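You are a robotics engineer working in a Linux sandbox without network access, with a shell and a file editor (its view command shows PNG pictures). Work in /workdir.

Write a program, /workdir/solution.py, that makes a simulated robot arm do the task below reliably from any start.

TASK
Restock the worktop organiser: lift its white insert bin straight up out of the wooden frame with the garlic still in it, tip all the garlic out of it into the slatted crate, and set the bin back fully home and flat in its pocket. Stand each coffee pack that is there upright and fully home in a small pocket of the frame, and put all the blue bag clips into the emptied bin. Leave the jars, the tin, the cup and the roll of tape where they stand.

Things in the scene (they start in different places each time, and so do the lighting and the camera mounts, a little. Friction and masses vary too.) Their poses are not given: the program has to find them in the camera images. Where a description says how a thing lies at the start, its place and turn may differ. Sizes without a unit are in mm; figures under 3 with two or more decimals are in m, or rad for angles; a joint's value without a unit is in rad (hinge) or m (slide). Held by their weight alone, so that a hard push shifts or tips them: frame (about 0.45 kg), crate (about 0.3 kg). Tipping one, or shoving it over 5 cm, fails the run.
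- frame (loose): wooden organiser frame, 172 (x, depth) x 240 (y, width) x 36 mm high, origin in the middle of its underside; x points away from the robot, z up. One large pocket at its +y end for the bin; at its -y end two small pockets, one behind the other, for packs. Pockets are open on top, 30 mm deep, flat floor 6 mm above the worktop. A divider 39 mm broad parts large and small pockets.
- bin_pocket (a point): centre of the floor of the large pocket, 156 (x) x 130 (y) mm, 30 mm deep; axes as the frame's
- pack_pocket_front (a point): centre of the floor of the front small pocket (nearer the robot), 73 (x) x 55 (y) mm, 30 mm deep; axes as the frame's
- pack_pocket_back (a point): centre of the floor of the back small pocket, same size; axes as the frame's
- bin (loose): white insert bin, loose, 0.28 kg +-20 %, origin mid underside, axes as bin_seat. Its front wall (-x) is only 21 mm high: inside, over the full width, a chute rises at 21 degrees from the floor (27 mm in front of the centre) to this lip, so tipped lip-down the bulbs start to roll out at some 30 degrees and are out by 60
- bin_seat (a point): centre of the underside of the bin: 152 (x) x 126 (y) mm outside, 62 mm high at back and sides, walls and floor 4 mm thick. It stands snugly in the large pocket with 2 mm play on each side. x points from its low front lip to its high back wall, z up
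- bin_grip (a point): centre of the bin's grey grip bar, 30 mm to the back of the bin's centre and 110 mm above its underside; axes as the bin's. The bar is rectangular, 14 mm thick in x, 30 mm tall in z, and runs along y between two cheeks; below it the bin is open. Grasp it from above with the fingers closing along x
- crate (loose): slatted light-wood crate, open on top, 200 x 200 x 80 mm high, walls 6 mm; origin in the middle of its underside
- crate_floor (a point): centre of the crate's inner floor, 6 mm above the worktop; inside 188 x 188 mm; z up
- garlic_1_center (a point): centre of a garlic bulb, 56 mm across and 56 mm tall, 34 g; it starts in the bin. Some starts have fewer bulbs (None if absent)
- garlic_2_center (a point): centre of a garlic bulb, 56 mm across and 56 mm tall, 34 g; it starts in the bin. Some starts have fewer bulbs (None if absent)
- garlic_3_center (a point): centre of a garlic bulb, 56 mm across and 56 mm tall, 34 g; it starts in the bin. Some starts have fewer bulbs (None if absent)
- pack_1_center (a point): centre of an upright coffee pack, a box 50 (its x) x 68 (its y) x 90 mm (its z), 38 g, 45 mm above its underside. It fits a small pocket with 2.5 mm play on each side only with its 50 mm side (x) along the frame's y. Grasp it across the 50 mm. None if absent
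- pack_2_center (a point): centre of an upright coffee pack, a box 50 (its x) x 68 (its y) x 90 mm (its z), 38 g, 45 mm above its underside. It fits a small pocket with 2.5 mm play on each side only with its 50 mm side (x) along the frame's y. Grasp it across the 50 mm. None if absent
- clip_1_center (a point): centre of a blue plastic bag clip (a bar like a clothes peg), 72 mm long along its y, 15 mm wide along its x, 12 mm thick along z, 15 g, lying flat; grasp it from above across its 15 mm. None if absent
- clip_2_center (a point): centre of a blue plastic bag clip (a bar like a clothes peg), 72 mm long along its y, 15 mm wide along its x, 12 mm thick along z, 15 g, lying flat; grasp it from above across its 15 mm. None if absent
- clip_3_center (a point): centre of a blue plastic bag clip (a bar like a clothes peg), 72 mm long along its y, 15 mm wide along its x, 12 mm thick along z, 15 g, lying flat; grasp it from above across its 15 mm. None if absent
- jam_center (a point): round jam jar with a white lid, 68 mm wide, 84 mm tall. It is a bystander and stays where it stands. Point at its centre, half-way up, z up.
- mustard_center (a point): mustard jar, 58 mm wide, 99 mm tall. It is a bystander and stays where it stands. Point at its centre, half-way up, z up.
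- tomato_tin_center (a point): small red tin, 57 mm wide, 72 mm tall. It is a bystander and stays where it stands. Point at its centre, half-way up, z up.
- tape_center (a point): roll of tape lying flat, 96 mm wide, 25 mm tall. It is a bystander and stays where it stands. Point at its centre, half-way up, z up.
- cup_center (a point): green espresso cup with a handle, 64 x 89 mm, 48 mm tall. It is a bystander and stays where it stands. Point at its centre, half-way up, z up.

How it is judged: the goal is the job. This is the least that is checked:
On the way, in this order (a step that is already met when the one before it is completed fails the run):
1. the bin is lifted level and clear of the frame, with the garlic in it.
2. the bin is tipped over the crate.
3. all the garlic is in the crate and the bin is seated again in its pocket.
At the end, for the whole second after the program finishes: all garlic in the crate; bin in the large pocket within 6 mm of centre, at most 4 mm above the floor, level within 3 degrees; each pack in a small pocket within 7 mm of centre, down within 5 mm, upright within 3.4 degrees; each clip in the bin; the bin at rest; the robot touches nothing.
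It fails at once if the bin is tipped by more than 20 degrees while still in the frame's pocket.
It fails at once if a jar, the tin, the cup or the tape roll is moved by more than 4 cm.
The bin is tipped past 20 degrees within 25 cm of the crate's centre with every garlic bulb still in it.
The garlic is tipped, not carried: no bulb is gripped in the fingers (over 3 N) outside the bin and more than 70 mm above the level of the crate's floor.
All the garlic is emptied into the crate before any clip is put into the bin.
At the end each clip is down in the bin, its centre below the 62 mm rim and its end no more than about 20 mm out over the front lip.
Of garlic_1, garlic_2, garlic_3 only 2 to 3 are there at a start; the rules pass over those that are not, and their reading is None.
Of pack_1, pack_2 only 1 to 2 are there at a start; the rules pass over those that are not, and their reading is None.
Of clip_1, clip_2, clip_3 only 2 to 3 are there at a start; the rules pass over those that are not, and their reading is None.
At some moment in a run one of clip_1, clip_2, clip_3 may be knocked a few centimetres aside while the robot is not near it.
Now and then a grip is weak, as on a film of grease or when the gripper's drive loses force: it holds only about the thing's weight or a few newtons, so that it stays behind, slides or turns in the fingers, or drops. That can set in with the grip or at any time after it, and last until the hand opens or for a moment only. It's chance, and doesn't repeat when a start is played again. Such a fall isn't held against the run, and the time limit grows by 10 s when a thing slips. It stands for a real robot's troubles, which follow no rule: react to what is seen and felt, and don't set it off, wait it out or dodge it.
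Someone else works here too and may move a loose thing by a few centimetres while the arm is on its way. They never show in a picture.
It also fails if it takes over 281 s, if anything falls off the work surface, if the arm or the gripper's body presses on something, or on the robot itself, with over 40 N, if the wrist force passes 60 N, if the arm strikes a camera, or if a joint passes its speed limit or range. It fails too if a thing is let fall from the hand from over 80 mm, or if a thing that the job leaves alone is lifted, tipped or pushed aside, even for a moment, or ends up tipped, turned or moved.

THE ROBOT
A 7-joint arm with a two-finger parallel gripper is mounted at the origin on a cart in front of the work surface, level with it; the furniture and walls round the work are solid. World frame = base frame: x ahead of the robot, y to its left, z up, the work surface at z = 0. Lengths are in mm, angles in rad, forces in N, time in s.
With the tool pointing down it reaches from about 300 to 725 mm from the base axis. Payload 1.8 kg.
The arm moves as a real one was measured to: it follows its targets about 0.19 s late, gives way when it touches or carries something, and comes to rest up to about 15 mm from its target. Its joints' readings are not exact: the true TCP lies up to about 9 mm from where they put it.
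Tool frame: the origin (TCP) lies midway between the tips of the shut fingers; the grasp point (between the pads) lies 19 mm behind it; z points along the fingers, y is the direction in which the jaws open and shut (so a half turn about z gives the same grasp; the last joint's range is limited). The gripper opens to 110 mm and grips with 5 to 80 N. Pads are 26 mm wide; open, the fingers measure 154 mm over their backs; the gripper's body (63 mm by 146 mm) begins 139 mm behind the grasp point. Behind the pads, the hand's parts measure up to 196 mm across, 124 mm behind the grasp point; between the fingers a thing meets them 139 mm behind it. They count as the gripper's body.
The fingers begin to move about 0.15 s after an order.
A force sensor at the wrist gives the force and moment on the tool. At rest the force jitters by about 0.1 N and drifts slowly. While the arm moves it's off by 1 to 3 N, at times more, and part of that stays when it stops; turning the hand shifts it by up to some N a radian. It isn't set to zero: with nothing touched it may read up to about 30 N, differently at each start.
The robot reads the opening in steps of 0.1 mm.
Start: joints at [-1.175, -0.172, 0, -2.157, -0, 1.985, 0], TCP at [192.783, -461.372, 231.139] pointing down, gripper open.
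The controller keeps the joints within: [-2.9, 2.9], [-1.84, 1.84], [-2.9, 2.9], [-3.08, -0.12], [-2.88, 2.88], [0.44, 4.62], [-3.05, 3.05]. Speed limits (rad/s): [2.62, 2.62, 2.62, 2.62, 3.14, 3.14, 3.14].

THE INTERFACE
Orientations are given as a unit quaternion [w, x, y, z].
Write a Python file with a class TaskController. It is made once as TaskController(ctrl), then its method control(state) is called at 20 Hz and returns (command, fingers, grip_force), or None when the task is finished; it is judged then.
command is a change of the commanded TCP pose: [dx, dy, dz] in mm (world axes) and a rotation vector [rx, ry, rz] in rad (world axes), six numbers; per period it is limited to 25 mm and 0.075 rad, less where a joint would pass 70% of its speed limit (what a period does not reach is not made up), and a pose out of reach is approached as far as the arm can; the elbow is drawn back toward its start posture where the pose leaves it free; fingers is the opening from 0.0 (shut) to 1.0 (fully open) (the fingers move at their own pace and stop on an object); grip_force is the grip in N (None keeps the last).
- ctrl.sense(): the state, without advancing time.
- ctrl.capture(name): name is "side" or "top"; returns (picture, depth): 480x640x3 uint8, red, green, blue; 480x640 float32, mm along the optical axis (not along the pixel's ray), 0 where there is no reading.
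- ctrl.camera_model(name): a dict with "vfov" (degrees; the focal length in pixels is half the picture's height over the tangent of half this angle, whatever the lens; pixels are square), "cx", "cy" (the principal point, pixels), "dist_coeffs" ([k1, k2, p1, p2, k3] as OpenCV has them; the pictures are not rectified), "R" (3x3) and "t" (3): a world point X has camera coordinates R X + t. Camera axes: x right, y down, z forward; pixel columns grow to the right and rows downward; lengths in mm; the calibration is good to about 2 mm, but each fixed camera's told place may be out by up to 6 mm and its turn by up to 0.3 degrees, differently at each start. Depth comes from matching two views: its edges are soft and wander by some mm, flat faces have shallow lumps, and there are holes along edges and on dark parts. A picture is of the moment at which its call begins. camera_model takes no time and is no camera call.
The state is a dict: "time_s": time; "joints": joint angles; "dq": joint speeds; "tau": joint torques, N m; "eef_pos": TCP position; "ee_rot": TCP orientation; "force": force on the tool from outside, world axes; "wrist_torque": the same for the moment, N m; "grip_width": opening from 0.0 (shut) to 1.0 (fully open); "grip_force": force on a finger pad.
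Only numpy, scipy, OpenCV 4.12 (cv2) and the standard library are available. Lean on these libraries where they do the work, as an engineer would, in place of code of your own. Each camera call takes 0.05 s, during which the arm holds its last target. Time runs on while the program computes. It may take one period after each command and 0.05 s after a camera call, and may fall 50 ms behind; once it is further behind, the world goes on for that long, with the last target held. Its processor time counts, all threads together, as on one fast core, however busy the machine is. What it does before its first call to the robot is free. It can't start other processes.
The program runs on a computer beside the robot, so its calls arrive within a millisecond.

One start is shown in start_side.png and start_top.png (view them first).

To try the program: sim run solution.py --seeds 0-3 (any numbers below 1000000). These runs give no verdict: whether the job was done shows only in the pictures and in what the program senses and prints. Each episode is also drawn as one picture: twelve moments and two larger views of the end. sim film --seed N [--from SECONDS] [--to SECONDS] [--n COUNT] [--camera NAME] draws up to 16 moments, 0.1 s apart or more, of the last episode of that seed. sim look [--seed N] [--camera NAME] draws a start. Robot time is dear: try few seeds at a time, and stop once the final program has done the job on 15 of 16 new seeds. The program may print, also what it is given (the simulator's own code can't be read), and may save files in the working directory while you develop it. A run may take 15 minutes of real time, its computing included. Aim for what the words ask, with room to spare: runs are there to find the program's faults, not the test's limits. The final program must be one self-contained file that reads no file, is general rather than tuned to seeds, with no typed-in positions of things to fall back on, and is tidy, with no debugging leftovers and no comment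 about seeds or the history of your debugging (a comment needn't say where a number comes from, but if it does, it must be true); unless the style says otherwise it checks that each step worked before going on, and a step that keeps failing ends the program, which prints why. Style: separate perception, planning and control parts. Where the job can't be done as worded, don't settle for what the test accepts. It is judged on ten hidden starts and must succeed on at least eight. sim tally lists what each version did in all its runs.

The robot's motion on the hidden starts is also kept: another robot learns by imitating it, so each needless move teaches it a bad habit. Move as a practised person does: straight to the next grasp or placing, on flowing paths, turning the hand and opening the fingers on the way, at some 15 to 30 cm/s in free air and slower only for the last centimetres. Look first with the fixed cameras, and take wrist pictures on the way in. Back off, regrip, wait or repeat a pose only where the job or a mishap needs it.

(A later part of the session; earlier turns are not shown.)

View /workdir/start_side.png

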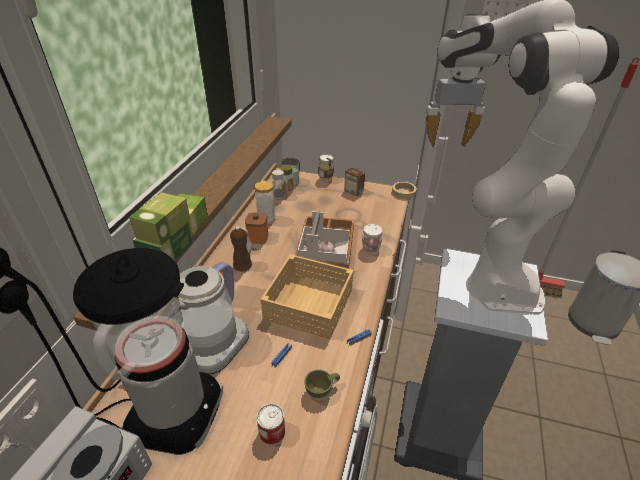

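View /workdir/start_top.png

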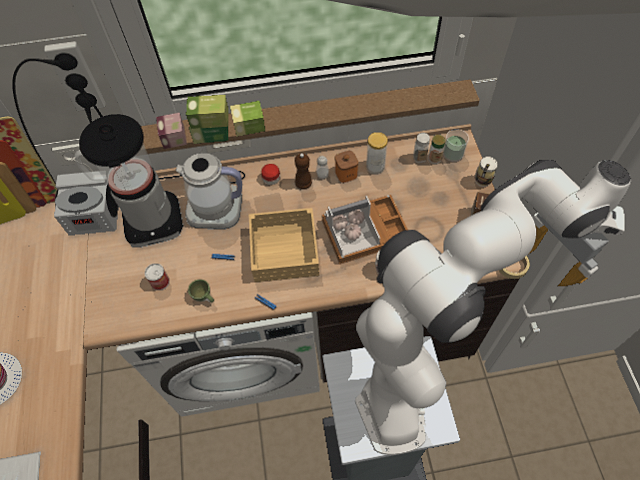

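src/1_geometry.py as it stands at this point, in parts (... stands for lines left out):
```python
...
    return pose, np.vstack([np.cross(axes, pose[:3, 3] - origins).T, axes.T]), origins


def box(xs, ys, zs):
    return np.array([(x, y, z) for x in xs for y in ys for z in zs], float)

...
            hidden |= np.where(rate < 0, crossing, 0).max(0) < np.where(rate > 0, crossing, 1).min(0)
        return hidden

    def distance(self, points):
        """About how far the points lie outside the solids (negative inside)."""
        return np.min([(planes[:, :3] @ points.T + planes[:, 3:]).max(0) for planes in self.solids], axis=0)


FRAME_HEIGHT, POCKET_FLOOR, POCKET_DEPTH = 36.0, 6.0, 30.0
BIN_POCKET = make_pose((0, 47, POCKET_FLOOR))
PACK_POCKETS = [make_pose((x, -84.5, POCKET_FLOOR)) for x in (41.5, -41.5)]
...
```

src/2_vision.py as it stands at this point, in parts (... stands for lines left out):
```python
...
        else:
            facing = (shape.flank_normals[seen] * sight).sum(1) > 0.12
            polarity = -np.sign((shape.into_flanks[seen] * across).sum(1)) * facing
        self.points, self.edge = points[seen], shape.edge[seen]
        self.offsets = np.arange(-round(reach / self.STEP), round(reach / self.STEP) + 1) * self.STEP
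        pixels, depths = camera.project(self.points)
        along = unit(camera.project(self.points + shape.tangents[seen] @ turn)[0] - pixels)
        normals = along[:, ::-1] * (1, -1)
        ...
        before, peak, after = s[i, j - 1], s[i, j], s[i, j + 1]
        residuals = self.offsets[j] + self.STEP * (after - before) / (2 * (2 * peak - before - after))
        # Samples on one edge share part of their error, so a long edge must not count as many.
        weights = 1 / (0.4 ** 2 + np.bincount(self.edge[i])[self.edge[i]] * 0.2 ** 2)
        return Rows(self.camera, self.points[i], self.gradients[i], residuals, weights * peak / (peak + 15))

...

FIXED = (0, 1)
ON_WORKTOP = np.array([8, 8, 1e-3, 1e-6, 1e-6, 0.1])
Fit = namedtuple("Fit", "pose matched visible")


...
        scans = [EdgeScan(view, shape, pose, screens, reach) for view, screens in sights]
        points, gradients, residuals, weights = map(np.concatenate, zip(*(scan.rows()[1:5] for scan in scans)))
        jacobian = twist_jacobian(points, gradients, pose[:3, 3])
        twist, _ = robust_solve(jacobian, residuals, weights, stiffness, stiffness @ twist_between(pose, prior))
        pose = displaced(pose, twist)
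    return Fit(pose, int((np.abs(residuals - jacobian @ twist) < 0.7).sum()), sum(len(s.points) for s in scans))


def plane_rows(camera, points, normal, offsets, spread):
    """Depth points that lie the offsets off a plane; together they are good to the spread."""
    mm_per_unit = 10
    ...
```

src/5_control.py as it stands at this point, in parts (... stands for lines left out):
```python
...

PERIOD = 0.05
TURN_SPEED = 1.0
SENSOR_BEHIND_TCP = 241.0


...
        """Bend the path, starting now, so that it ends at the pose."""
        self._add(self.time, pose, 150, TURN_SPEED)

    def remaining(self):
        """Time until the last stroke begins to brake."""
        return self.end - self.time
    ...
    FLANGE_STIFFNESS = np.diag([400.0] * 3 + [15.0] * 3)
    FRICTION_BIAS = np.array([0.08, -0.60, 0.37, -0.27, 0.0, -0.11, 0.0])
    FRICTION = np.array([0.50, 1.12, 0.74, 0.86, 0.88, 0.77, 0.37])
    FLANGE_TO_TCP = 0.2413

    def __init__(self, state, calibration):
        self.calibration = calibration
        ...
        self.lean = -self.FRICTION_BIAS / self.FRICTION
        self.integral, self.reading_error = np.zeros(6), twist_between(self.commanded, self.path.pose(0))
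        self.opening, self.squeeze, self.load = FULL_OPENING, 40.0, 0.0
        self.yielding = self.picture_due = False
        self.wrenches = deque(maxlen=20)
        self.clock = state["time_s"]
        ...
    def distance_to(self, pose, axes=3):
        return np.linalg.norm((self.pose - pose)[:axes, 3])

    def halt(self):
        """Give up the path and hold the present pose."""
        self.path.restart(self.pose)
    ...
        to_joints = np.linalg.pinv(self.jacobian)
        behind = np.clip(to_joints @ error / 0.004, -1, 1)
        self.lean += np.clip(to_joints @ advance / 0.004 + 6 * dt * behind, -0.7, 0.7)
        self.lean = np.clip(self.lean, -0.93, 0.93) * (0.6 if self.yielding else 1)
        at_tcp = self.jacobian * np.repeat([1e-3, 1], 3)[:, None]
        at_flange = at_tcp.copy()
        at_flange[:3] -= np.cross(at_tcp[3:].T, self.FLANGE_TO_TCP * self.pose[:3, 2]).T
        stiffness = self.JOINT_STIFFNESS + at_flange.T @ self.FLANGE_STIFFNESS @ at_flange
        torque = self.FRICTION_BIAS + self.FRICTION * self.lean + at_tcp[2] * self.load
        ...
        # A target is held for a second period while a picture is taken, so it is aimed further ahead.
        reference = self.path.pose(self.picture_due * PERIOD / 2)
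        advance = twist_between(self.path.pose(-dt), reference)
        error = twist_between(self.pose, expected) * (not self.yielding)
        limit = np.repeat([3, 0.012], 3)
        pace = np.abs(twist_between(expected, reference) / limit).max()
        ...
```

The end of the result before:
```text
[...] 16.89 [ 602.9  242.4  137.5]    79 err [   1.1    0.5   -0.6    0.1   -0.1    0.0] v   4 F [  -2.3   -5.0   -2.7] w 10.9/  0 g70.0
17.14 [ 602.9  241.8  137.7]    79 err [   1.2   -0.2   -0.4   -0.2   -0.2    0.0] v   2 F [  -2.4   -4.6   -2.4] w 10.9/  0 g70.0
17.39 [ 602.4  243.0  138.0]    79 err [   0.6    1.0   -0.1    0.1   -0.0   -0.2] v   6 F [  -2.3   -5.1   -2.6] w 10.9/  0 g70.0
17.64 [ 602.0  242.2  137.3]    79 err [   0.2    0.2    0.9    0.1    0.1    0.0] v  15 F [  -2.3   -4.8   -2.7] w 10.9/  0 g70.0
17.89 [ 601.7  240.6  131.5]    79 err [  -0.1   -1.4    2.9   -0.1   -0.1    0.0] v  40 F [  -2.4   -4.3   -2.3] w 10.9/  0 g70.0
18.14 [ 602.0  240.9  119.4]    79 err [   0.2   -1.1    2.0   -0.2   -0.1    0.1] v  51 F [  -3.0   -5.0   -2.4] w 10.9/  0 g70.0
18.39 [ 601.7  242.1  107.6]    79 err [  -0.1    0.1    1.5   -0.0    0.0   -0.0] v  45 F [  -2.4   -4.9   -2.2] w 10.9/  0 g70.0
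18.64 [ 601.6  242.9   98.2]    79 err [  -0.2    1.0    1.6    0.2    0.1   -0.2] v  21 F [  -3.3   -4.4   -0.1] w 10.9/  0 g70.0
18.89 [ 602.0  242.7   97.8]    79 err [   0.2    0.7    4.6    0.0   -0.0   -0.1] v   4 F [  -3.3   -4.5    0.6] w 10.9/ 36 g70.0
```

```bash
cd /workdir; cat > show2.py <<'E'
from dev import *
import sys
r=Run(sys.argv[1]);t=[]
for k,tm in enumerate(r.times):
    if float(sys.argv[2])<=tm<=float(sys.argv[3]):
        sc=r.scene(k);x=eval('sc.'+sys.argv[4])
        for v,scr in sc.sights(x):
            P=sc.pose_in(v,x);R=45;s=7
            im=overlay(v,[],P[:3,3],R,s);(u,w),=v.camera.project(P[None,:3,3])[0].astype(int)
            rows=EdgeScan(v,x.shape,P,scr,2).rows()
            for p,e in zip(v.camera.project(rows.points)[0],rows.residuals): cv2.circle(im,tuple(((p-[u-R,w-R]+.5)*s-.5).round().astype(int).tolist()),2,(0,255,0) if abs(e)<.7 else (0,0,255),-1)
            cv2.putText(im,'%.1f'%tm,(5,20),0,.7,(0,255,255),2);t.append(im)
mosaic(t,4,'a.png')
E
python3 show2.py 17478 6.5 14 frame; python3 lg.py 16552 54.8 58 1
```

View /workdir/a.png

```text
54.80 [ 489.6 -383.1    2.9]   -85 err [  -0.4   -0.6   -0.1   -0.2    0.3   -0.1] v   9 F [   0.7    0.2    0.6] w 31.0/  0 g 0.2
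54.85 [ 489.8 -383.2    2.9]   -85 err [  -0.2   -0.7   -0.1   -0.3    0.3    0.0] v   6 F [   0.3    0.1    0.6] w 14.5/  0 g 1.3
54.90 [ 490.1 -383.1    2.8]   -85 err [   0.0   -0.6   -0.2   -0.3    0.2    0.1] v   4 F [  -0.7    0.2    3.8] w 12.6/  0 g25.3
54.95 [ 490.2 -383.0    2.8]   -85 err [   0.2   -0.6   -0.2   -0.2    0.2    0.0] v   5 F [  -0.4   -0.0    3.3] w 12.6/  0 g25.3
55.00 [ 490.4 -383.0    2.8]   -85 err [   0.4   -0.5   -0.2   -0.1    0.1   -0.0] v   7 F [  -0.5   -0.3    2.5] w 12.6/  0 g25.2
55.05 [ 490.7 -382.8    2.6]   -85 err [   0.7   -0.3   -0.4    0.0   -0.0   -0.1] v  10 F [   0.0   -0.3    1.3] w 14.0/  0 g 5.9
55.10 [ 491.1 -382.4    2.5]   -85 err [   1.1    0.1   -0.5    0.1   -0.1   -0.1] v  10 F [   0.1    0.2    1.4] w 14.7/  0 g 1.8
55.15 [ 491.5 -382.0    2.6]   -85 err [   1.5    0.5   -0.5    0.2   -0.2   -0.1] v  13 F [   0.2   -0.0    0.9] w 14.8/  0 g 0.9
55.20 [ 492.0 -381.7    3.0]   -85 err [   2.0    0.7   -0.4    0.3   -0.4   -0.1] v  16 F [   0.4    0.0   -0.2] w 14.8/  0 g 0.2
55.25 [ 492.5 -381.7    3.8]   -85 err [   2.4    0.7   -0.6    0.3   -0.4   -0.1] v  19 F [   0.2   -0.1   -0.5] w 14.8/  0 g 0.3
55.30 [ 492.1 -382.0    4.9]   -85 err [   2.1    0.4   -1.1    0.2   -0.4    0.0] v  31 F [   0.3   -0.3   -0.3] w 14.8/  0 g 0.4
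55.35 [ 491.1 -382.2    6.6]   -84 err [   1.1    0.2   -1.8    0.2   -0.2    0.2] v  46 F [   0.1   -0.1   -0.2] w 14.8/  0 g 0.4
55.40 [ 490.2 -382.3    9.0]   -84 err [   0.1   -0.0   -2.7    0.1    0.0    0.3] v  60 F [   0.0    0.1   -0.9] w 14.7/  0 g 0.4
55.45 [ 489.6 -381.9   12.4]   -84 err [  -0.6   -0.1   -3.9    0.0    0.2    0.4] v  82 F [   0.0    0.2   -0.8] w 14.6/  0 g 0.4
55.50 [ 489.5 -381.0   17.0]   -84 err [  -0.9   -0.1   -5.1    0.0    0.3    0.4] v 103 F [   0.1   -0.2   -1.3] w  9.9/  0 g 0.0
55.55 [ 489.7 -379.6   22.7]   -83 err [  -0.7    1.3    0.6   -0.0    0.4    0.8] v 130 F [  -0.1   -0.5   -1.2] w  3.5/  0 g 0.0
```

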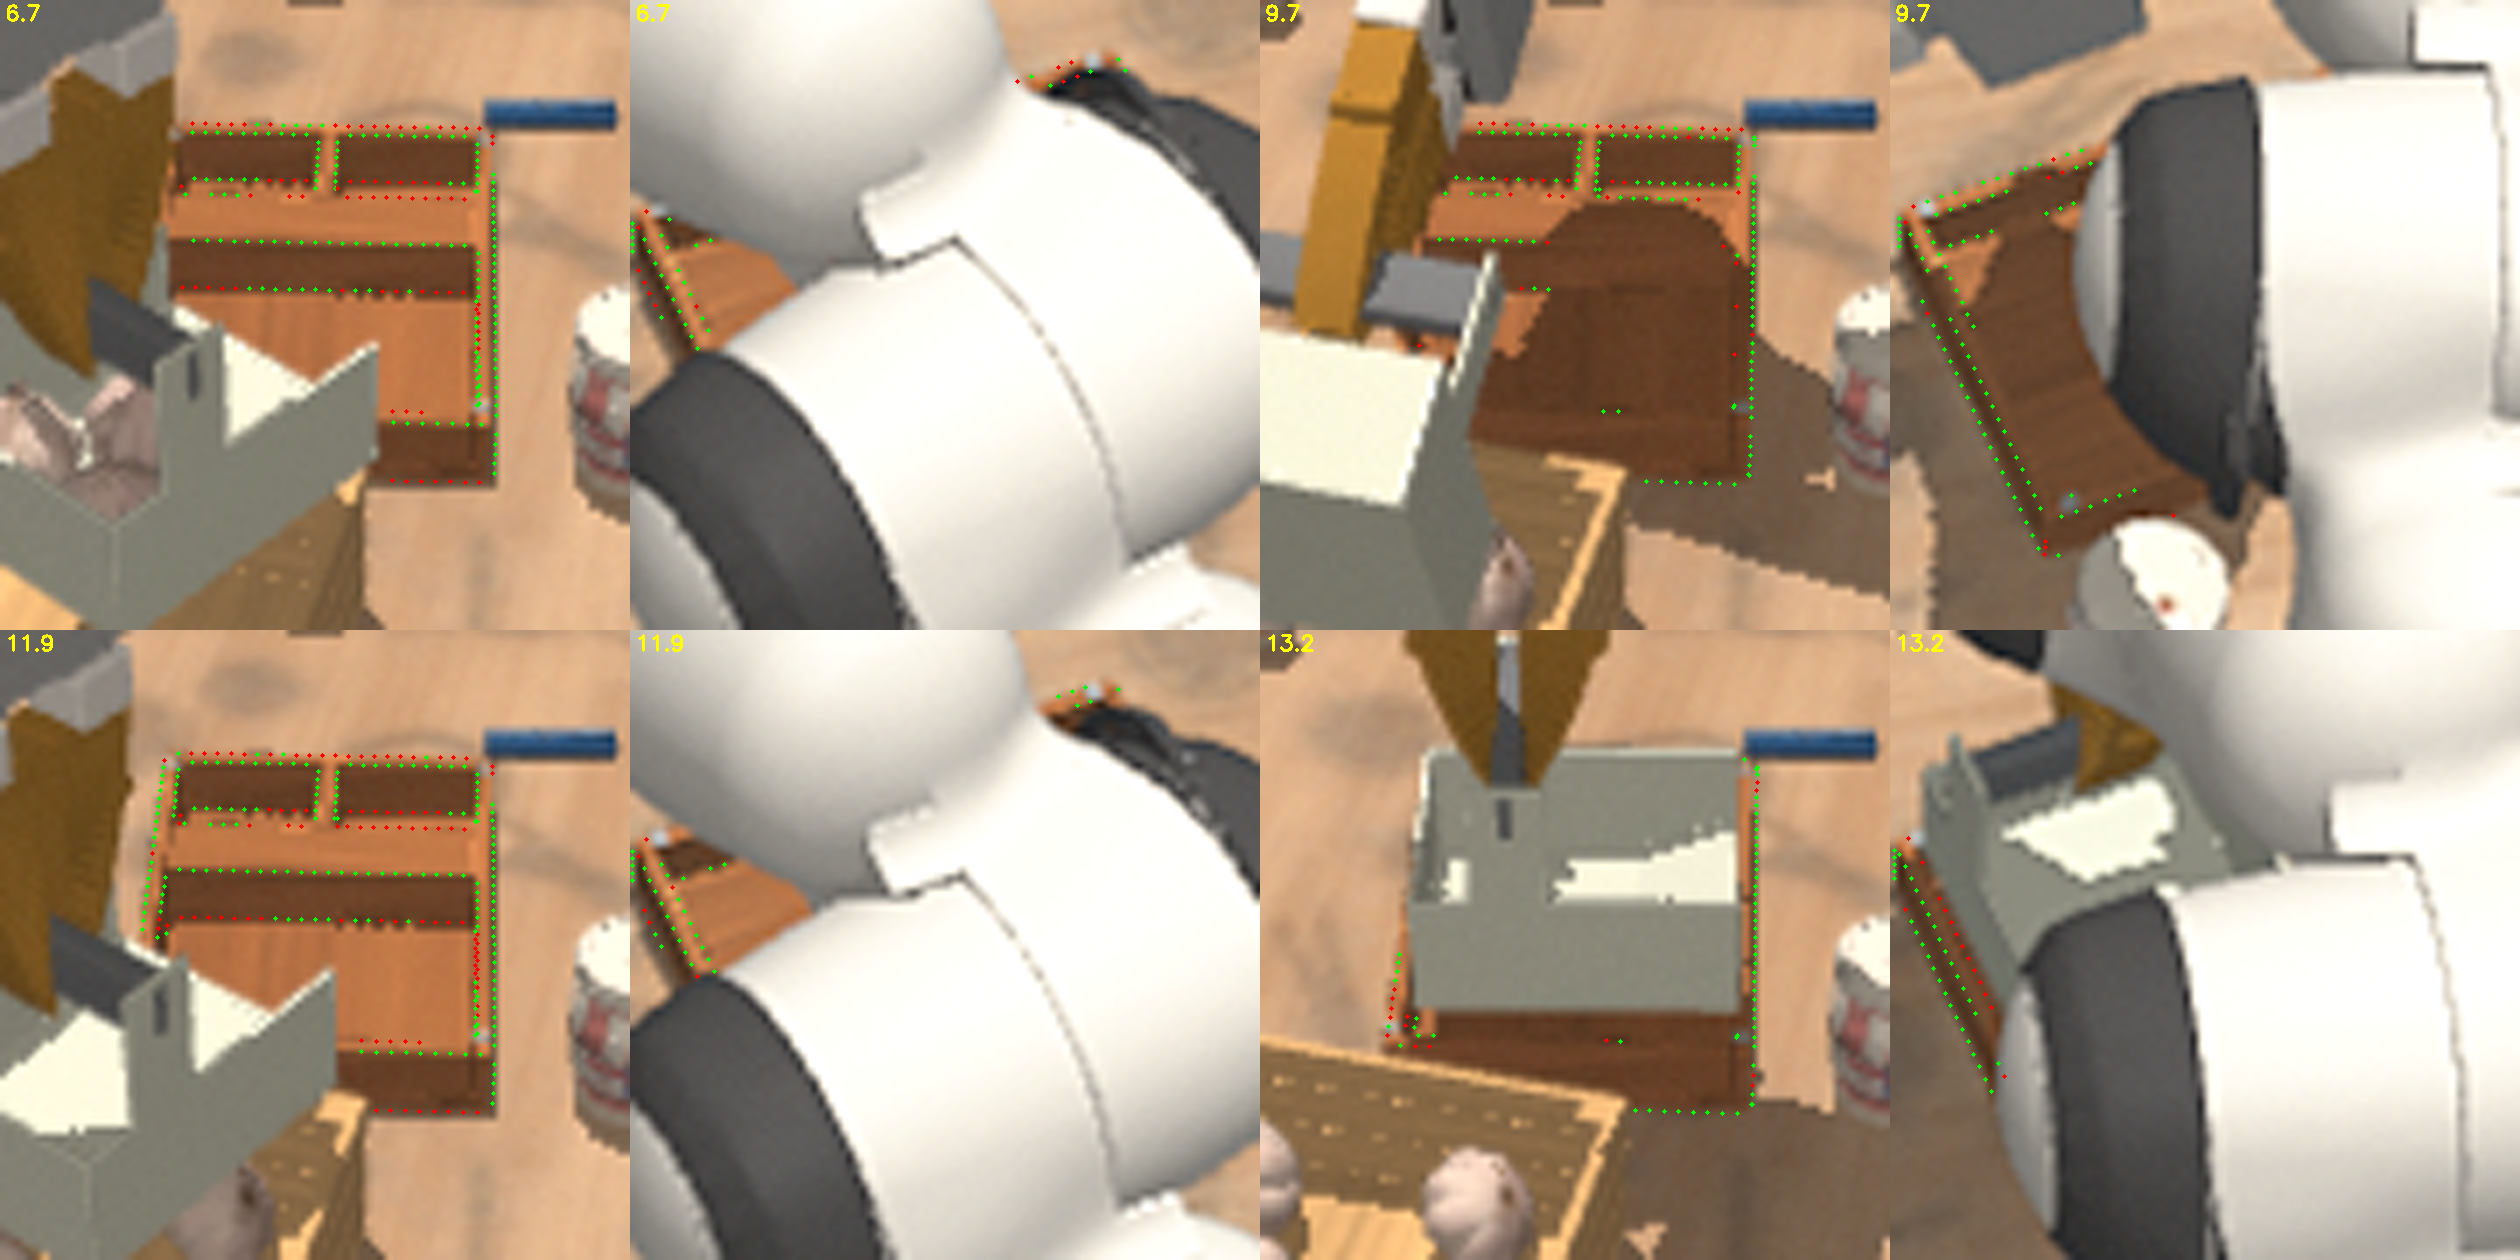

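```bash
cd /workdir; python3 - <<'E'
from ed import *
# ---- geometry
between(1,"    def distance(self","FRAME_HEIGHT, POCKET",'''    def nearest_faces(self, points):
        """About how far the points lie outside the solids (negative inside), and the normals there."""
        faces = np.array([planes[(planes[:, :3] @ points.T + planes[:, 3:]).argmax(0)] for planes in self.solids])
        distances = (faces[..., :3] * points).sum(2) + faces[..., 3]
        return distances.min(0), faces[distances.argmin(0), np.arange(len(points)), :3]

    def distance(self, pose, points):
        return self.nearest_faces(apply(inverse(pose), points))[0]


''')
sub(1,'''def box(xs''','''def within_reach(pose, joints):
    """Whether the arm, setting out from the joints, can take the pose with room in its joint ranges."""
    for _ in range(30):
        now, jacobian, _ = kinematics(joints)
        error = twist_between(now, pose)
        step = np.linalg.pinv(jacobian * (1, 1, 0, 1, 1, 1, 1)) @ error
        joints = np.clip(joints + step / max(1, np.abs(step).max() / 0.3), *(JOINT_RANGE + (0.15, -0.15)).T)
    return np.linalg.norm(error[:3]) < 1 and np.linalg.norm(error[3:]) < 0.01


def box(xs''')
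# ---- vision
sub(2,"        self.points, self.edge = points[seen], shape.edge[seen]\n","        self.points, self.edge = points[seen], shape.edge[seen]\n        self.trust = np.where(shape.into_flanks[seen, 2] > 0, 0.25, 1)  # shadows blur the foot of a wall\n")
sub(2,"weights = 1 / (0.4","weights = self.trust[i] / (0.4")
sub(2,'Fit = namedtuple("Fit", "pose matched visible")','ANY_WAY = np.array([8, 8, 8, 0.1, 0.1, 0.1])\nFit = namedtuple("Fit", "pose matched visible covariance")')
sub(2,"twist, _ = robust_solve(jacobian, residuals, weights, stiffness, stiffness @ twist_between(pose, prior))","pull = stiffness @ twist_between(pose, prior)\n        twist, information = robust_solve(jacobian, residuals, weights, stiffness, pull)")
between(2,"    return Fit(pose, int(","def plane_rows",'''    matched = int((np.abs(residuals - jacobian @ twist) < 0.7).sum())
    return Fit(pose, matched, sum(len(scan.points) for scan in scans), np.linalg.inv(information))


def align_to_cloud(shape, pose, points):
    """Pull a rough pose onto measured points. Gives the pose and the share of the points that lie on it."""
    for scale in np.geomspace(30, 5, 14):
        distances, normals = shape.nearest_faces(apply(inverse(pose), points))
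        jacobian = twist_jacobian(points, normals @ pose[:3, :3].T, pose[:3, 3])
        weighted = jacobian.T / (1 + (distances / scale) ** 2) ** 2
        damping = np.diag(100 / ANY_WAY ** 2)
        pose = displaced(pose, np.linalg.solve(weighted @ jacobian + damping, weighted @ distances))
    return pose, np.mean(1 / (1 + (shape.distance(pose, points) / 4) ** 2))


''')
# ---- scene
between(3,"class Thing:","class Scene",'''class Thing:
    """A shape with its latest pose; in the hand, its pose in tool axes as well."""
    DRIFT = np.diag(np.square([0.15] * 3 + [0.001] * 3))

    def __init__(self, shape, pose, match=0.0):
        self.shape, self.pose, self.match = shape, pose, match
        self.in_hand = None
        self.covariance = 400 * self.DRIFT

    def disturbed(self):
        self.covariance = self.covariance + 40 * self.DRIFT

    def blend(self, fit):
        """Average a fit with the earlier ones, unless it shows that the thing has moved."""
        surprise = twist_between(self.pose, fit.pose)
        covariance = self.covariance + self.DRIFT
        weight = np.linalg.inv(covariance + fit.covariance)
        if surprise @ weight @ surprise > 20:
            self.pose, self.covariance = fit.pose, fit.covariance
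        else:
            self.pose = displaced(self.pose, covariance @ weight @ surprise)
            self.covariance = covariance - covariance @ weight @ covariance


''')
sub(3,'''                        found.append(Thing(CLIP, make_pose((*centre, height), np.arctan2(-direction[0], direction[1]))))
                        found[-1].match = min(length / 66, 1)
''','''                        pose = make_pose((*centre, height), np.arctan2(-direction[0], direction[1]))
                        found.append(Thing(CLIP, pose, min(length / 65, 1)))
''')
sub(3,'''        if fit.matched >= 25:
            thing.pose = fit.pose
''','''        if fit.matched >= max(25, 0.4 * fit.visible):
            thing.blend(fit)
''')
sub(3,'''thing.pose, ON_WORKTOP / 4)
        if fit.matched <''','''thing.pose, (ON_WORKTOP if upright else ANY_WAY) / 4)
        if upright and fit.matched <''')
sub(3,'''        sights = self.sights(thing)
        fit = refine''','''        sights, upright = self.sights(thing), tilt_of(thing.pose) < 0.01
        fit = refine''')
sub(3,'''play).pose
''','''play).pose
        elif self.bin.in_hand is None:
            self._follow(self.bin, self.SHOVED)
''')
sub(3,'''        self._follow(self.frame, self.SHOVED, [self.bin] if self.bin_is_home else [])
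''','''        stowed, was = [pack for pack in self.packs if self.pocket_of(pack) is not None], self.frame.pose
        self._follow(self.frame, self.SHOVED, stowed + [self.bin] * self.bin_is_home)
        for pack in stowed:
            pack.pose = self.frame.pose @ inverse(was) @ pack.pose
''')
sub(3,"            if pack.in_hand is None:\n","            if pack.in_hand is None and pack not in stowed:\n")
sub(3,'''    def new_packs(self):''','''    def pocket_of(self, pack):
        """The index of the small pocket in which the pack stands upright and fully home, or None."""
        for index, pocket in enumerate(PACK_POCKETS):
            offset = apply(inverse(self.frame.pose @ pocket), pack.pose[:3, 3]) - PACK_HEIGHT / 2 * UP
            if pack.in_hand is None and np.all(np.abs(offset) < (7, 7, 5)) and tilt_of(pack.pose) < 0.06:
                return index
        return None

    def strays(self, without=()):
        """Measured points above the worktop that nothing known accounts for, and their colours."""
        points, hsv = merged_cloud(self.views, 14, 200)
        stray = cKDTree(self.fixtures).query(points, distance_upper_bound=12)[0] > 12
        points, hsv = points[stray], hsv[stray]
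        for shape, pose in self.sights(*without)[0][1]:
            stray = shape.distance(pose, points) > 10
            points, hsv = points[stray], hsv[stray]
        return points, hsv

    def find_fallen(self, thing):
        """Find a dropped bin or pack, however it lies. Returns whether that succeeded."""
        points, _ = self.strays([thing])
        points = points[np.linalg.norm((points - thing.pose[:3, 3])[:, :2], axis=1) < 300]
        groups = clusters(points, 40)
        if not groups:
            return False
        points = points[max(groups, key=len) if thing.shape is PACK else np.concatenate(groups)]
        points = points[::len(points) // 250 + 1]
        if thing.shape is PACK:
            turns = [make_pose((0, 0, 0), yaw, pitch, roll) for yaw in np.arange(0, np.pi, 0.4)
                     for pitch, roll in ((0, 0), (1.57, 0), (0, 1.57), (0.8, 0), (-0.8, 0), (0, 0.8), (0, -0.8))]
        else:
            heading = np.arctan2(-thing.pose[0, 1], thing.pose[1, 1])
            turns = [make_pose((0, 0, 0), heading + yaw, pitch, roll) for yaw in (-0.6, 0, 0.6)
                     for pitch in (-1.4, -0.9, -0.45, 0, 0.5) for roll in (-0.5, 0, 0.5)]
        starts = [make_pose(points.mean(0)) @ turn @ make_pose(-thing.shape.points.mean(0)) for turn in turns]
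        aligned = sorted((align_to_cloud(thing.shape, start, points) for start in starts), key=lambda a: -a[1])
        sights = self.sights(thing)
        fit = best_fit(sights, thing.shape, [pose for pose, _ in aligned[:12]], self.TUMBLED, ANY_WAY)
        fit = best_fit(sights, thing.shape, [fit.pose], self.TUMBLED / 2, ANY_WAY)
        if fit.matched < max(30, 0.5 * fit.visible):
            return False
        thing.pose, thing.match = self._top_up(fit.pose) if thing.shape is PACK else fit.pose, 0.0
        if tilt_of(thing.pose) < (0.1 if thing.shape is PACK else 0.04):
            thing.pose = make_pose(thing.pose[:3, 3], yaw_of(thing.pose))
        if thing is self.bin:
            offset = twist_between(self.frame.pose @ BIN_POCKET, thing.pose)
            self.bin_is_home = bool(np.all(np.abs(offset) < (6, 6, 4, 0.04, 0.04, 0.06)))
        return True

    def _top_up(self, pose):
        """A pack's pose with z towards its top: upwards, or if it lies, towards its more colourful end."""
        flipped = pose[2, 2] < 0
        if abs(pose[2, 2]) < 0.7:
            points, hsv = merged_cloud(self.views, 10, 200)
            local = apply(inverse(pose), points)
            ends = [np.all(np.abs(local - (0, 0, z)) < (28, 37, 12), axis=1) for z in (-32, 32)]
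            flipped = np.diff([hsv[end, 1].sum() / (end.sum() + 1) for end in ends])[0] < 0
        return pose @ make_pose(roll=np.pi * flipped)

    def still_fits(self, thing):
        """Whether the latest views agree with the thing's pose, as far as they show it."""
        fit = refine_pose(self.sights(thing), thing.shape, thing.pose, ANY_WAY / 5)
        return fit.visible < 50 or fit.matched > 0.3 * fit.visible

    def add_new_packs(self):''')
sub(3,'''"""Upright packs that are not known yet: brown''','''"""Add upright packs that are not known yet: brown''')
sub(3,"        packs = []\n        for group","        for group")
sub(3,'''                    packs.append(Thing(PACK, fit.pose))
        return packs
''','''                    self.packs.append(Thing(PACK, fit.pose))
                    self.fixtures = self.fixtures[PACK.distance(fit.pose, self.fixtures) > 16]
''')
sub(3,"self.packs = self.new_packs()","self.add_new_packs()")
sub(3,"    SLIPPED =","    TUMBLED = twist_grid((7, 5), (7, 5), (7, 5), (0.1, 5), (0.1, 5), (0.1, 5))\n    SLIPPED =")
sub(3,'''            pink = ((hsv[:, 0] < 14) | (hsv[:, 0] > 165)) & (hsv[:, 1] > 20) & (hsv[:, 1] < 75)
            count = (pink &''','''            count = (is_pink(hsv) &''')
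sub(3,'''def bars(''','''def is_pink(hsv):
    return ((hsv[:, 0] < 12) | (hsv[:, 0] > 165)) & (hsv[:, 1] > 22) & (hsv[:, 1] < 70)


def bars(''')
sub(3,'''    def could_hide''','''    def spilt_garlic(self):
        """The centres of the bulbs that lie outside both the crate and the bin."""
        points, hsv = self.strays()
        outside = np.abs(apply(inverse(self.crate.pose), points)[:, :2]).max(1) > 105
        outside &= np.any(np.abs(apply(inverse(self.bin.pose), points)[:, :2]) > (80, 65), axis=1)
        points = points[outside & is_pink(hsv) & (points[:, 2] > 25) & (points[:, 2] < 95)]
        return [points[group].mean(0) for group in clusters(points, 70)]

    def could_hide''')
# ---- planning
sub(4,"distances = hand_shape(opening).distance(apply(inverse(thing.pose @ on_thing), obstacles))\n        grasps.append(Grasp(on_thing, opening, np.partition(distances, 2)[2]))","distances = hand_shape(option.opening).distance(thing.pose @ option.on_thing, obstacles)\n        grasps.append(option._replace(clearance=np.partition(distances, 2)[2]))")
sub(4,"for on_thing, opening in options","for option in options")
sub(4,"The first of the (pose on the thing, opening) options that","The first of the grasps that")
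sub(4,'"on_thing opening clearance")','"on_thing width opening squeeze clearance", defaults=[np.inf])')
between(4,"def clip_grasp","def centred_between",'''def clip_grasp(scene, clip):
    return roomiest_grasp(scene, clip, [Grasp(make_pose((0, along, -3)) @ ACROSS_X, CLIP_WIDTH, opening, 20)
                                        for along in (0, -10, 10, -20, 20) for opening in (40, 28)])


def pack_grasp(scene, pack):
    return roomiest_grasp(scene, pack, [Grasp(make_pose((0, along, 15)) @ ACROSS_X, PACK_WIDTH, opening, 25)
                                        for along in (0, -10, 10) for opening in (74, 64)])


def free_spot(scene, near, radius):
    """The nearest point of the worktop, well within reach, with nothing within the radius of it."""
    spots = CELL_CENTRES[(scene.heights(radius) == 0).ravel() & (CELL_CENTRES[:, 0] > 370)
                         & (np.abs(np.linalg.norm(CELL_CENTRES, axis=1) - 520) < 110)]
    if not len(spots):
        raise Failure("there is no free place on the worktop")
    return spots[np.linalg.norm(spots - near, axis=1).argmin()]


def righting_plan(scene, pack, hand, joints):
    """A slanting grasp on a fallen pack, and the hand's pose that then stands it upright on a free spot."""
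    options = [Grasp(make_pose((0, 0, 12), yaw) @ make_pose(roll=lean) @ make_pose(-12 * UP) @ ACROSS_X,
                     width, round(width) + 24, 40)
               for yaw, width in ((0, PACK_WIDTH), (np.pi / 2, 68)) for lean in (0.8, -0.8, 1.1, -1.1, 0.5, -0.5)]
    options = [grasp for grasp in options if (pack.pose @ grasp.on_thing)[2, 2] < -0.6
               and within_reach(handier(hand, pack.pose @ grasp.on_thing), joints)]
    if options:
        grasp = roomiest_grasp(scene, pack, options)
        holding = handier(hand, pack.pose @ grasp.on_thing)
        spot = free_spot(scene, pack.pose[:3, 3], 75) + (PACK_HEIGHT / 2 - 3) * UP
        goals = [make_pose(spot, yaw) @ inverse(pack.pose) @ holding for yaw in np.arange(0, 2 * np.pi, 0.4)]
        heights = scene.heights(SIDE_ROOM, [pack])
        for goal in sorted(goals, key=lambda pose: turning_cost(holding, pose)):
            body = apply(goal, hand_shape(grasp.opening).points)
            if np.all(body[:, 2] > heights[cells_of(body)] + 10) and within_reach(goal, joints):
                return grasp, goal
    raise Failure("a fallen pack lies so that the arm cannot stand it up")


''')
sub(4,"HALF_TURN = make_pose(yaw=np.pi)\n","HALF_TURN = make_pose(yaw=np.pi)\nACROSS_X = make_pose(yaw=np.pi / 2, roll=np.pi)\n")
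sub(4,"x = np.interp(degrees, (0, 28), (10, 22))","x = np.interp(degrees, (0, 15, 30), (-35, 0, 22))")
sub(4,"[0, 0]), 44, np.inf)","[0, 0]), BAR_THICKNESS, 44, 60)")
between(4,"def clip_release",None,'''def clip_berth(scene, number, forward):
    """Where a clip is let go: side by side with the others, lengthwise in the bin, its end short of the bar."""
    return scene.bin.pose @ make_pose((-25 - forward, (-17, 17, 0)[number % 3], 24), np.pi / 2)


def free_pack_pocket(scene):
    taken = [scene.pocket_of(pack) for pack in scene.packs]
    return next(pocket for index, pocket in enumerate(PACK_POCKETS) if index not in taken)


def next_to_stow(scene, hand):
    """The nearest pack, else the nearest clip; what is hemmed in or half hidden waits for the rest to go."""
    def rank(thing):
        grasp = pack_grasp(scene, thing) if thing.shape is PACK else clip_grasp(scene, thing)
        awkward = grasp.clearance < 3 or (thing.shape is CLIP and thing.match < 0.6)
        return awkward, thing.shape is CLIP, np.linalg.norm((thing.pose - hand)[:3, 3])

    return min([pack for pack in scene.packs if scene.pocket_of(pack) is None] + scene.clips, key=rank, default=None)


def out_of_the_way(hand, side):
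    """A high pose to the left (side 1) or right (side -1) that opens the other half to the top camera."""
    return handier(hand, make_pose((430, 300 * side, 220), to_coordinates(hand)[3], 0, np.pi))


''')
# ---- control
sub(5,"self.yielding = self.picture_due","self.pressing = self.picture_due")
sub(5," * (0.6 if self.yielding else 1)","")
sub(5,"error = twist_between(self.pose, expected) * (not self.yielding)","error = twist_between(self.pose, expected) * (1, 1, not self.pressing, 1, 1, 1)")
# ---- task
between(6,"class Skills","class TaskController",'''class Skills:
    """Looking, moving, picking and placing."""

    def __init__(self, ctrl, arm, scene):
        self.ctrl, self.arm, self.scene = ctrl, arm, scene
        self.held = self.grasp = self.picked_at = None

    def has_lost_it(self):
        return self.arm.width < self.grasp.width - 8

    def has_not_left(self):
        return self.picked_at is not None and self.arm.distance_to(self.picked_at) < 20

    def tick(self):
        """Let one period pass, watching the grip and the wrist force."""
        arm = self.arm
        yield
        if np.linalg.norm((arm.wrenches[-1] - arm.wrenches[0])[:3]) > 15:
            raise Mishap("the hand ran into something")
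        if self.held:
            if self.has_lost_it():
                raise Mishap("it slipped out of the fingers")
            if not self.has_not_left():
                self.picked_at = None
            if arm.pad_force < 0.6 * self.grasp.squeeze:
                arm.squeeze = MAX_SQUEEZE
                if self.has_not_left():
                    raise Mishap("the grip gave way")

    def until(self, condition, timeout=15.0):
        deadline = self.arm.path.time + timeout
        while not condition() and self.arm.path.time < deadline:
            yield from self.tick()

    def until_remaining(self, seconds):
        yield from self.until(lambda: self.arm.path.remaining() <= seconds)

    def take_views(self):
        views = []
        for camera in self.scene.calibration.cameras:
            self.arm.picture_due = True
            yield
            self.arm.picture_due = False
            state = self.ctrl.sense()
            views.append(View(camera, *self.ctrl.capture(camera.name), state["joints"],
                              state["grip_width"] * FULL_OPENING))
        return views

    def look(self):
        self.scene.update((yield from self.take_views()))

    def step_aside(self, side):
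        """Swing the arm out of the cameras' way and look."""
        goal = out_of_the_way(self.arm.goal, side)
        yield from self.travel(lambda: goal)
        yield from self.until_remaining(-0.3)
        yield from self.look()

    def travel(self, target, opening=None):
        """Head for target(), setting the fingers and looking again on the way. Returns when it will be above it."""
        arm, path, goal = self.arm, self.arm.path, target()
        opening = arm.opening if opening is None else opening
        body = np.vstack([hand_shape(round(max(opening, arm.width))).points[::3], np.zeros(3)])
        if self.held:
            body = np.vstack([body, apply(self.held.in_hand, self.held.shape.points[::2])])
        slanting = not self.held and goal[2, 2] > -0.97
        entry = goal @ make_pose(-55 * UP * slanting)
        waypoints = route(self.scene, arm.goal, entry, body)
        path.append(waypoints[0], MODERATE if self.held is self.scene.bin else 1.4 * MODERATE)
        departure = path.end
        for waypoint in waypoints[1:]:
            path.append(waypoint, FAST)
        arrival = path.end
        path.append(entry, 0.8 * MODERATE)
        path.append(goal, 0.8 * MODERATE)
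        yield from self.until(lambda: path.time > departure + 0.3)
        arm.opening = opening
        if arrival - path.time > 0.7:
            yield from self.until(lambda: path.time > arrival - 0.7)
            yield from self.look()
            path.amend(target())
        return arrival

    def reach(self, target, opening=None):
        """Move to target(), checking just above it that it is still there, and stopping at a touch."""
        arm = self.arm
        for _ in range(TRIES):
            arrival = yield from self.travel(target, opening)
            yield from self.until(lambda: arm.path.time > arrival + 0.1)
            yield from self.look()
            shift = twist_between(arm.goal, target())
            if np.linalg.norm(shift[:3]) < 6 and np.linalg.norm(shift[3:]) < 0.15:
                arm.path.amend(target())
                yield from self.feel(4.0)
                return
            arm.path.brake()
        raise Mishap("it does not stay in one place")

    def feel(self, limit):
        """Follow the path until it ends or something pushes back; then return the wrench from before the touch."""
        arm = self.arm
        while arm.path.remaining() > -0.65:
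            yield from self.tick()
            before = np.median(list(arm.wrenches)[-12:-2], axis=0)
            if arm.wrench(1)[2] - before[2] > limit:
                arm.halt()
                return before
        return None

    def pick(self, locate, grasp):
        """Grip the thing that locate() gives."""
        arm, start = self.arm, self.arm.goal

        def target():
            goal = locate().pose @ grasp.on_thing
            return goal if locate() is self.scene.bin else handier(start, goal)

        if arm.distance_to(target()) > 6 or arm.width < grasp.width:
            yield from self.reach(target, grasp.opening)
            yield from self.until(lambda: arm.distance_to(arm.goal) < 2, 0.3)
        if arm.distance_to(target()) > 7:
            raise Mishap("the fingers met something on the way down")
        arm.opening, arm.squeeze = 0.0, grasp.squeeze
        yield from self.until(lambda: arm.pad_force > 0.6 * grasp.squeeze or arm.width < grasp.width - 8, 0.7)
        yield from self.tick()
        if abs(arm.width - grasp.width) > 7:
            arm.opening = grasp.opening
            raise Mishap(f"the fingers closed to {arm.width:.0f} mm instead of {grasp.width:.0f} mm")
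        self.held, self.grasp, self.picked_at = locate(), grasp, arm.pose
        self.held.in_hand = centred_between_pads(inverse(arm.pose) @ self.held.pose, grasp)
        self.scene.taken(self.held)

    def release(self, gap):
        """Open the fingers until they are the gap wider than the thing."""
        arm = self.arm
        self.scene.let_go(self.held, arm.pose)
        self.held, arm.opening, arm.load = None, self.grasp.width + gap, 0.0
        yield from self.until(lambda: arm.width > self.grasp.width + 2, 1.0)

    def recover(self):
        """After a mishap: stop, get clear, and find out where things are now."""
        arm, thing = self.arm, self.held
        arm.pressing = False
        arm.halt()
        arm.wrenches.clear()
        lost = thing and self.has_lost_it()
        if thing and not lost and self.has_not_left():
            arm.path.append(self.picked_at, MODERATE)
            yield from self.until_remaining(-0.5)
            yield from self.release(12)
            return
        if lost:
            yield from self.release(0)
        arm.path.append(raised(arm.pose, 50), 1.4 * MODERATE)
        while arm.path.remaining() > -0.6:
            arm.wrenches.clear()
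            yield
        yield from self.look()
        if lost and thing.shape is not CLIP:
            yield from self.find_again(thing)

    def find_again(self, thing):
        away = -1 if thing.pose[1, 3] > 100 else 1
        for side in away, -away:
            if self.scene.find_fallen(thing):
                return
            yield from self.step_aside(side)
        if not self.scene.find_fallen(thing):
            raise Failure("a thing that fell cannot be found again")

    def insert(self, home):
        """Lower the held thing to home(), its pose when it stands on the floor of its pocket."""
        arm, thing = self.arm, self.held

        def target(height=POCKET_DEPTH + 16, turn=0.0):
            return raised(home(), height) @ make_pose(yaw=turn) @ inverse(thing.in_hand)

        def height():
            return (arm.pose @ thing.in_hand - home())[2, 3]

        yield from self.travel(target)
        for turn in 0, 0.012, -0.012:
            yield from self.until_remaining(-0.1)
            yield from self.look()
            arm.path.amend(target(turn=turn))
            arm.path.append(target(-5, turn), SLOW)
            before = yield from self.feel(2.5)
            self.scene.frame.disturbed()
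            if before is not None and abs(height() - POCKET_DEPTH) < 6:
                yield from self.slide_off_the_rim(before, home())
            if 4 < height() < POCKET_DEPTH - 2:
                arm.path.append(raised(arm.pose, -height() - 5), SLOW)
                yield from self.feel(6.0)
            if height() < 4:
                return
            print(f"It stopped {height():.0f} mm above the pocket's floor; lifting it to look again")
            arm.path.append(raised(arm.pose, max(POCKET_DEPTH + 16 - height(), 10)), MODERATE)
            yield from self.until_remaining(-0.4)
        raise Mishap("it does not go into its pocket")

    def slide_off_the_rim(self, before, home):
        """Press lightly, and ease the held thing away from where it rests on the rim until it sinks in."""
        arm, level = self.arm, self.arm.pose[2, 3]
        half_size = np.abs(self.held.shape.corners[:, :2]).max(0)
        arm.path.restart(raised(arm.pose, -6))
        arm.pressing = True
        for wait in 0.4, 0.8, 0.8, 0.8, 0.8, 0.8, 0.8:
            yield from self.until(lambda: arm.pose[2, 3] < level - 3, wait)
            if arm.pose[2, 3] < level - 3:
                break
            contact = arm.contact_point(before, FRAME_HEIGHT)
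            if contact is None:
                arm.path.amend(raised(arm.goal, -2))
            else:
                side = apply(inverse(home), contact)[:2] / half_size
                print('DBG contact', side, (arm.wrench(4) - before)[:3], arm.pose[:3, 3])
                arm.path.amend(displaced(arm.goal, np.r_[-1.8 * home[:2, :2] @ side / np.abs(side).max(), 0, 0, 0, 0]))
        arm.pressing = False


class Job:
    """The steps of the job in order, each checked and tried again after a mishap."""
    ONE_BULB = 600  # square mm of garlic skin in a view

    def __init__(self, ctrl, arm, scene):
        self.arm, self.scene, self.do = arm, scene, Skills(ctrl, arm, scene)
        self.poured = False
        self.clips_binned, self.clips_known = 0, 2
        self.sides_to_look_from = [1, -1]

    def run(self):
        self.scene.survey((yield from self.do.take_views()))
        mishaps, troubled = 0, False
        for _ in range(8 * TRIES):
            try:
                if troubled:
                    yield from self.do.recover()
                if (yield from self.next_step()):
                    print(f"Done: {len(self.scene.packs)} pack(s) and {self.clips_binned} clips put away")
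                    return
                mishaps, troubled = 0, False
            except Mishap as mishap:
                print(f"Mishap at {self.arm.clock:.1f} s: {mishap}")
                mishaps, troubled = mishaps + 1, True
                self.sides_to_look_from = [1, -1]
                if mishaps == TRIES:
                    raise Failure(f"a step failed {TRIES} times running: {mishap}") from None
        raise Failure("things keep needing to be done again")

    def next_step(self):
        scene, held = self.scene, self.do.held
        self.clips_known = min(max(self.clips_known, self.clips_binned + len(scene.clips)), 3)
        if held is scene.bin or not (held or self.poured and scene.bin_is_home):
            return self.empty_bin()
        thing = held or next_to_stow(scene, self.arm.pose)
        if thing is None:
            return self.finish()
        return self.stow_pack(thing) if thing.shape is PACK else self.stow_clip(thing)

    def empty_bin(self):
        scene, do = self.scene, self.do
        if not do.held:
            yield from do.pick(lambda: scene.bin, bin_grasp(scene))
        if not self.poured:
            self.arm.load = BIN_WEIGHT + GARLIC_WEIGHT
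            yield from self.pour()
        self.arm.load = BIN_WEIGHT
        yield from do.insert(lambda: scene.frame.pose @ BIN_POCKET)
        self.poured = scene.garlic_in_bin() < self.ONE_BULB
        yield from do.release(22)

    def pour(self):
        arm, scene, do = self.arm, self.scene, self.do

        def hand_at(degrees):
            return tipped_bin(scene, degrees) @ inverse(scene.bin.in_hand)

        yield from do.travel(lambda: hand_at(0))
        arm.path.append(hand_at(15), FAST, TIP_SPEED)
        yield from do.until_remaining(0.25)
        yield from do.look()
        arm.path.amend(hand_at(15))
        for stages in (30, 42, 54, 66), (55, 76), (55, 76):
            for degrees in stages:
                arm.path.append(hand_at(degrees), FAST, TIP_SPEED)
            yield from do.until_remaining(-0.7)
            yield from do.look()
            if scene.garlic_in_bin() < self.ONE_BULB:
                self.poured = True
                return
        raise Failure("the garlic does not roll out of the bin")

    def stow_pack(self, pack):
        arm, scene, do = self.arm, self.scene, self.do
        if not do.held and tilt_of(pack.pose) > 0.6:
            yield from self.stand_up(pack)
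        if not do.held:
            yield from do.pick(lambda: pack, pack_grasp(scene, pack))
        seat = raised(free_pack_pocket(scene), PACK_HEIGHT / 2)
        seat = min((seat, seat @ HALF_TURN),
                   key=lambda pose: turning_cost(arm.pose, scene.frame.pose @ pose @ inverse(pack.in_hand)))
        yield from do.insert(lambda: scene.frame.pose @ seat)
        yield from do.release(10)
        pack.pose = scene.frame.pose @ seat

    def stand_up(self, pack):
        arm, do = self.arm, self.do
        grasp, goal = righting_plan(self.scene, pack, arm.goal, arm.joints)
        yield from do.pick(lambda: pack, grasp)
        yield from do.reach(lambda: goal)
        yield from do.release(24)
        arm.path.append(arm.goal @ make_pose(-70 * UP), 1.4 * MODERATE)
        yield from do.until_remaining(-0.2)
        pack.pose = make_pose((*pack.pose[:2, 3], PACK_HEIGHT / 2), yaw_of(pack.pose))
        yield from do.look()

    def stow_clip(self, clip):
        arm, scene, do = self.arm, self.scene, self.do

        def locate():
            nonlocal clip
            distances = [np.linalg.norm((other.pose - clip.pose)[:3, 3]) for other in scene.clips]
            if min(distances, default=np.inf) > 90:
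                raise Mishap("the clip is no longer there")
            clip = scene.clips[np.argmin(distances)]
            return clip

        def target():
            berth = clip_berth(scene, self.clips_binned, forward)
            return min((pose @ inverse(clip.in_hand) for pose in (berth, berth @ HALF_TURN)),
                       key=lambda pose: turning_cost(start, pose) + 3 * crowds_the_bar(scene, pose))

        if not do.held:
            yield from do.pick(locate, clip_grasp(scene, clip))
        start = arm.pose
        for forward in 0, 12, 24:
            yield from do.reach(target)
            if arm.distance_to(target()) < 25:
                yield from do.release(10)
                self.clips_binned += 1
                return
        raise Mishap("the clip cannot be lowered into the bin")

    def finish(self):
        """Withdraw and check the result. Returns whether the job is done."""
        arm, scene, do = self.arm, self.scene, self.do
        arm.path.append(raised(arm.goal, max(170 - arm.goal[2, 3], 0)), 1.8 * MODERATE)
        yield from do.until_remaining(-0.6)
        yield from do.look()
        for thing in scene.bin, *scene.packs:
            if not scene.still_fits(thing):
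                print('DBG misfit')
                yield from do.find_again(thing)
        if len(scene.packs) < len(PACK_POCKETS):
            scene.add_new_packs()
        if not scene.bin_is_home or next_to_stow(scene, arm.pose):
            return False
        missing = self.clips_binned < self.clips_known or not scene.packs
        unsure = self.clips_binned < 3 and 1 in self.sides_to_look_from and scene.could_hide_a_clip()
        if self.sides_to_look_from and (missing or unsure):
            print('DBG look around', missing, unsure)
            yield from do.step_aside(self.sides_to_look_from.pop(0))
            return False
        if missing:
            raise Failure("a clip or a pack that should be there cannot be found")
        if scene.spilt_garlic():
            raise Failure("a garlic bulb lies outside the crate")
        return True


''')
sub(6,"TRIES = 5\n","TIP_SPEED = 0.6\nBIN_WEIGHT, GARLIC_WEIGHT, MAX_SQUEEZE = 2.7, 0.8, 80.0\nTRIES = 5\n")
sub(4,"def free_pack_pocket",'''def crowds_the_bar(scene, hand):
    return apply(inverse(scene.bin.pose), hand[:3, 3])[0] > -10


def free_pack_pocket''')
sub(5,"    def halt(self):",'''    def contact_point(self, before, level):
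        """Where the push that has come on since the wrench was `before` acts on a level plane; None if too faint."""
        force, moment = np.split(self.wrench(4) - before, 2)
        if force[2] < 1.5:
            return None
        on_line = apply(self.pose, -FLANGE_TO_TCP * UP) + np.cross(force, 1e3 * moment) / (force @ force)
        return on_line + force * (level - on_line[2]) / force[2]

    def halt(self):''')
sub(5,"SENSOR_BEHIND_TCP = 241.0","FLANGE_TO_TCP = 241.3");sub(5,"    FLANGE_TO_TCP = 0.2413\n","");sub(5,"self.FLANGE_TO_TCP *","1e-3 * FLANGE_TO_TCP *")
sub(5,"    def remaining(self):",'''    def brake(self):
        """End the path where it is now."""
        self.restart(self.pose(0))

    def remaining(self):''')
sub(3,"    def survey(self",'''    def taken(self, thing):
        """Note that the hand has gripped the thing."""
        if thing is self.bin:
            self.bin_is_home = False
            self.frame.disturbed()
        elif thing.shape is CLIP:
            self.clips.remove(thing)
            self.clip_in_hand = True

    def let_go(self, thing, hand):
        thing.pose, thing.in_hand = hand @ thing.in_hand, None
        thing.disturbed()
        self.clip_in_hand = False

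    def survey(self''')
sub(6,"        yield from do.release(22)\n","        yield from do.release(22)\n        scene.bin_is_home = True\n")
E
cat > replay.py <<'E'
from dev import *
import sys
t=[]
for key in sys.argv[1:]:
    r=Run(key);v0=r.scene(0).views
    r.cal.errors[:]=Calibration([]).errors
    for c in r.cams:c.correct(np.zeros(7))
    sc=Scene(r.cal);sc.survey(v0)
    for k in range(len(r.times)):
        s=r.scene(k)
        for v in s.views: sc.unseen&=~v.unblocked(CELL_CENTRES,30)
    s.fixtures=sc.fixtures;s.unseen=sc.unseen
    print(key,s.could_hide_a_clip(),s.spilt_garlic(),[refine_pose(s.sights(x),x.shape,x.pose,ANY_WAY/5)[1:3] for x in [s.bin]+s.packs])
    im=cv2.applyColorMap(np.uint8(s.heights(0)*1.25),cv2.COLORMAP_TURBO);im[sc.unseen.reshape(GRID)&(s.heights(0)==0)]=255
    t.append(cv2.resize(im[::-1,::-1],None,fx=2.5,fy=2.5,interpolation=0))
mosaic(t,3,'b.png')
E
python3 replay.py 17566 17478 17459 16935 13982 17186
```

View /workdir/b.png

```text
17566 True [] [(176, 277), (105, 120)]
17478 True [] [(172, 280), (43, 60)]
17459 False [] [(242, 306), (65, 129), (34, 38)]
16935 False [] [(201, 285), (53, 57)]
13982 False [] [(314, 392), (74, 97), (36, 42)]
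17186 True [] [(163, 227), (46, 56), (11, 16)]
```

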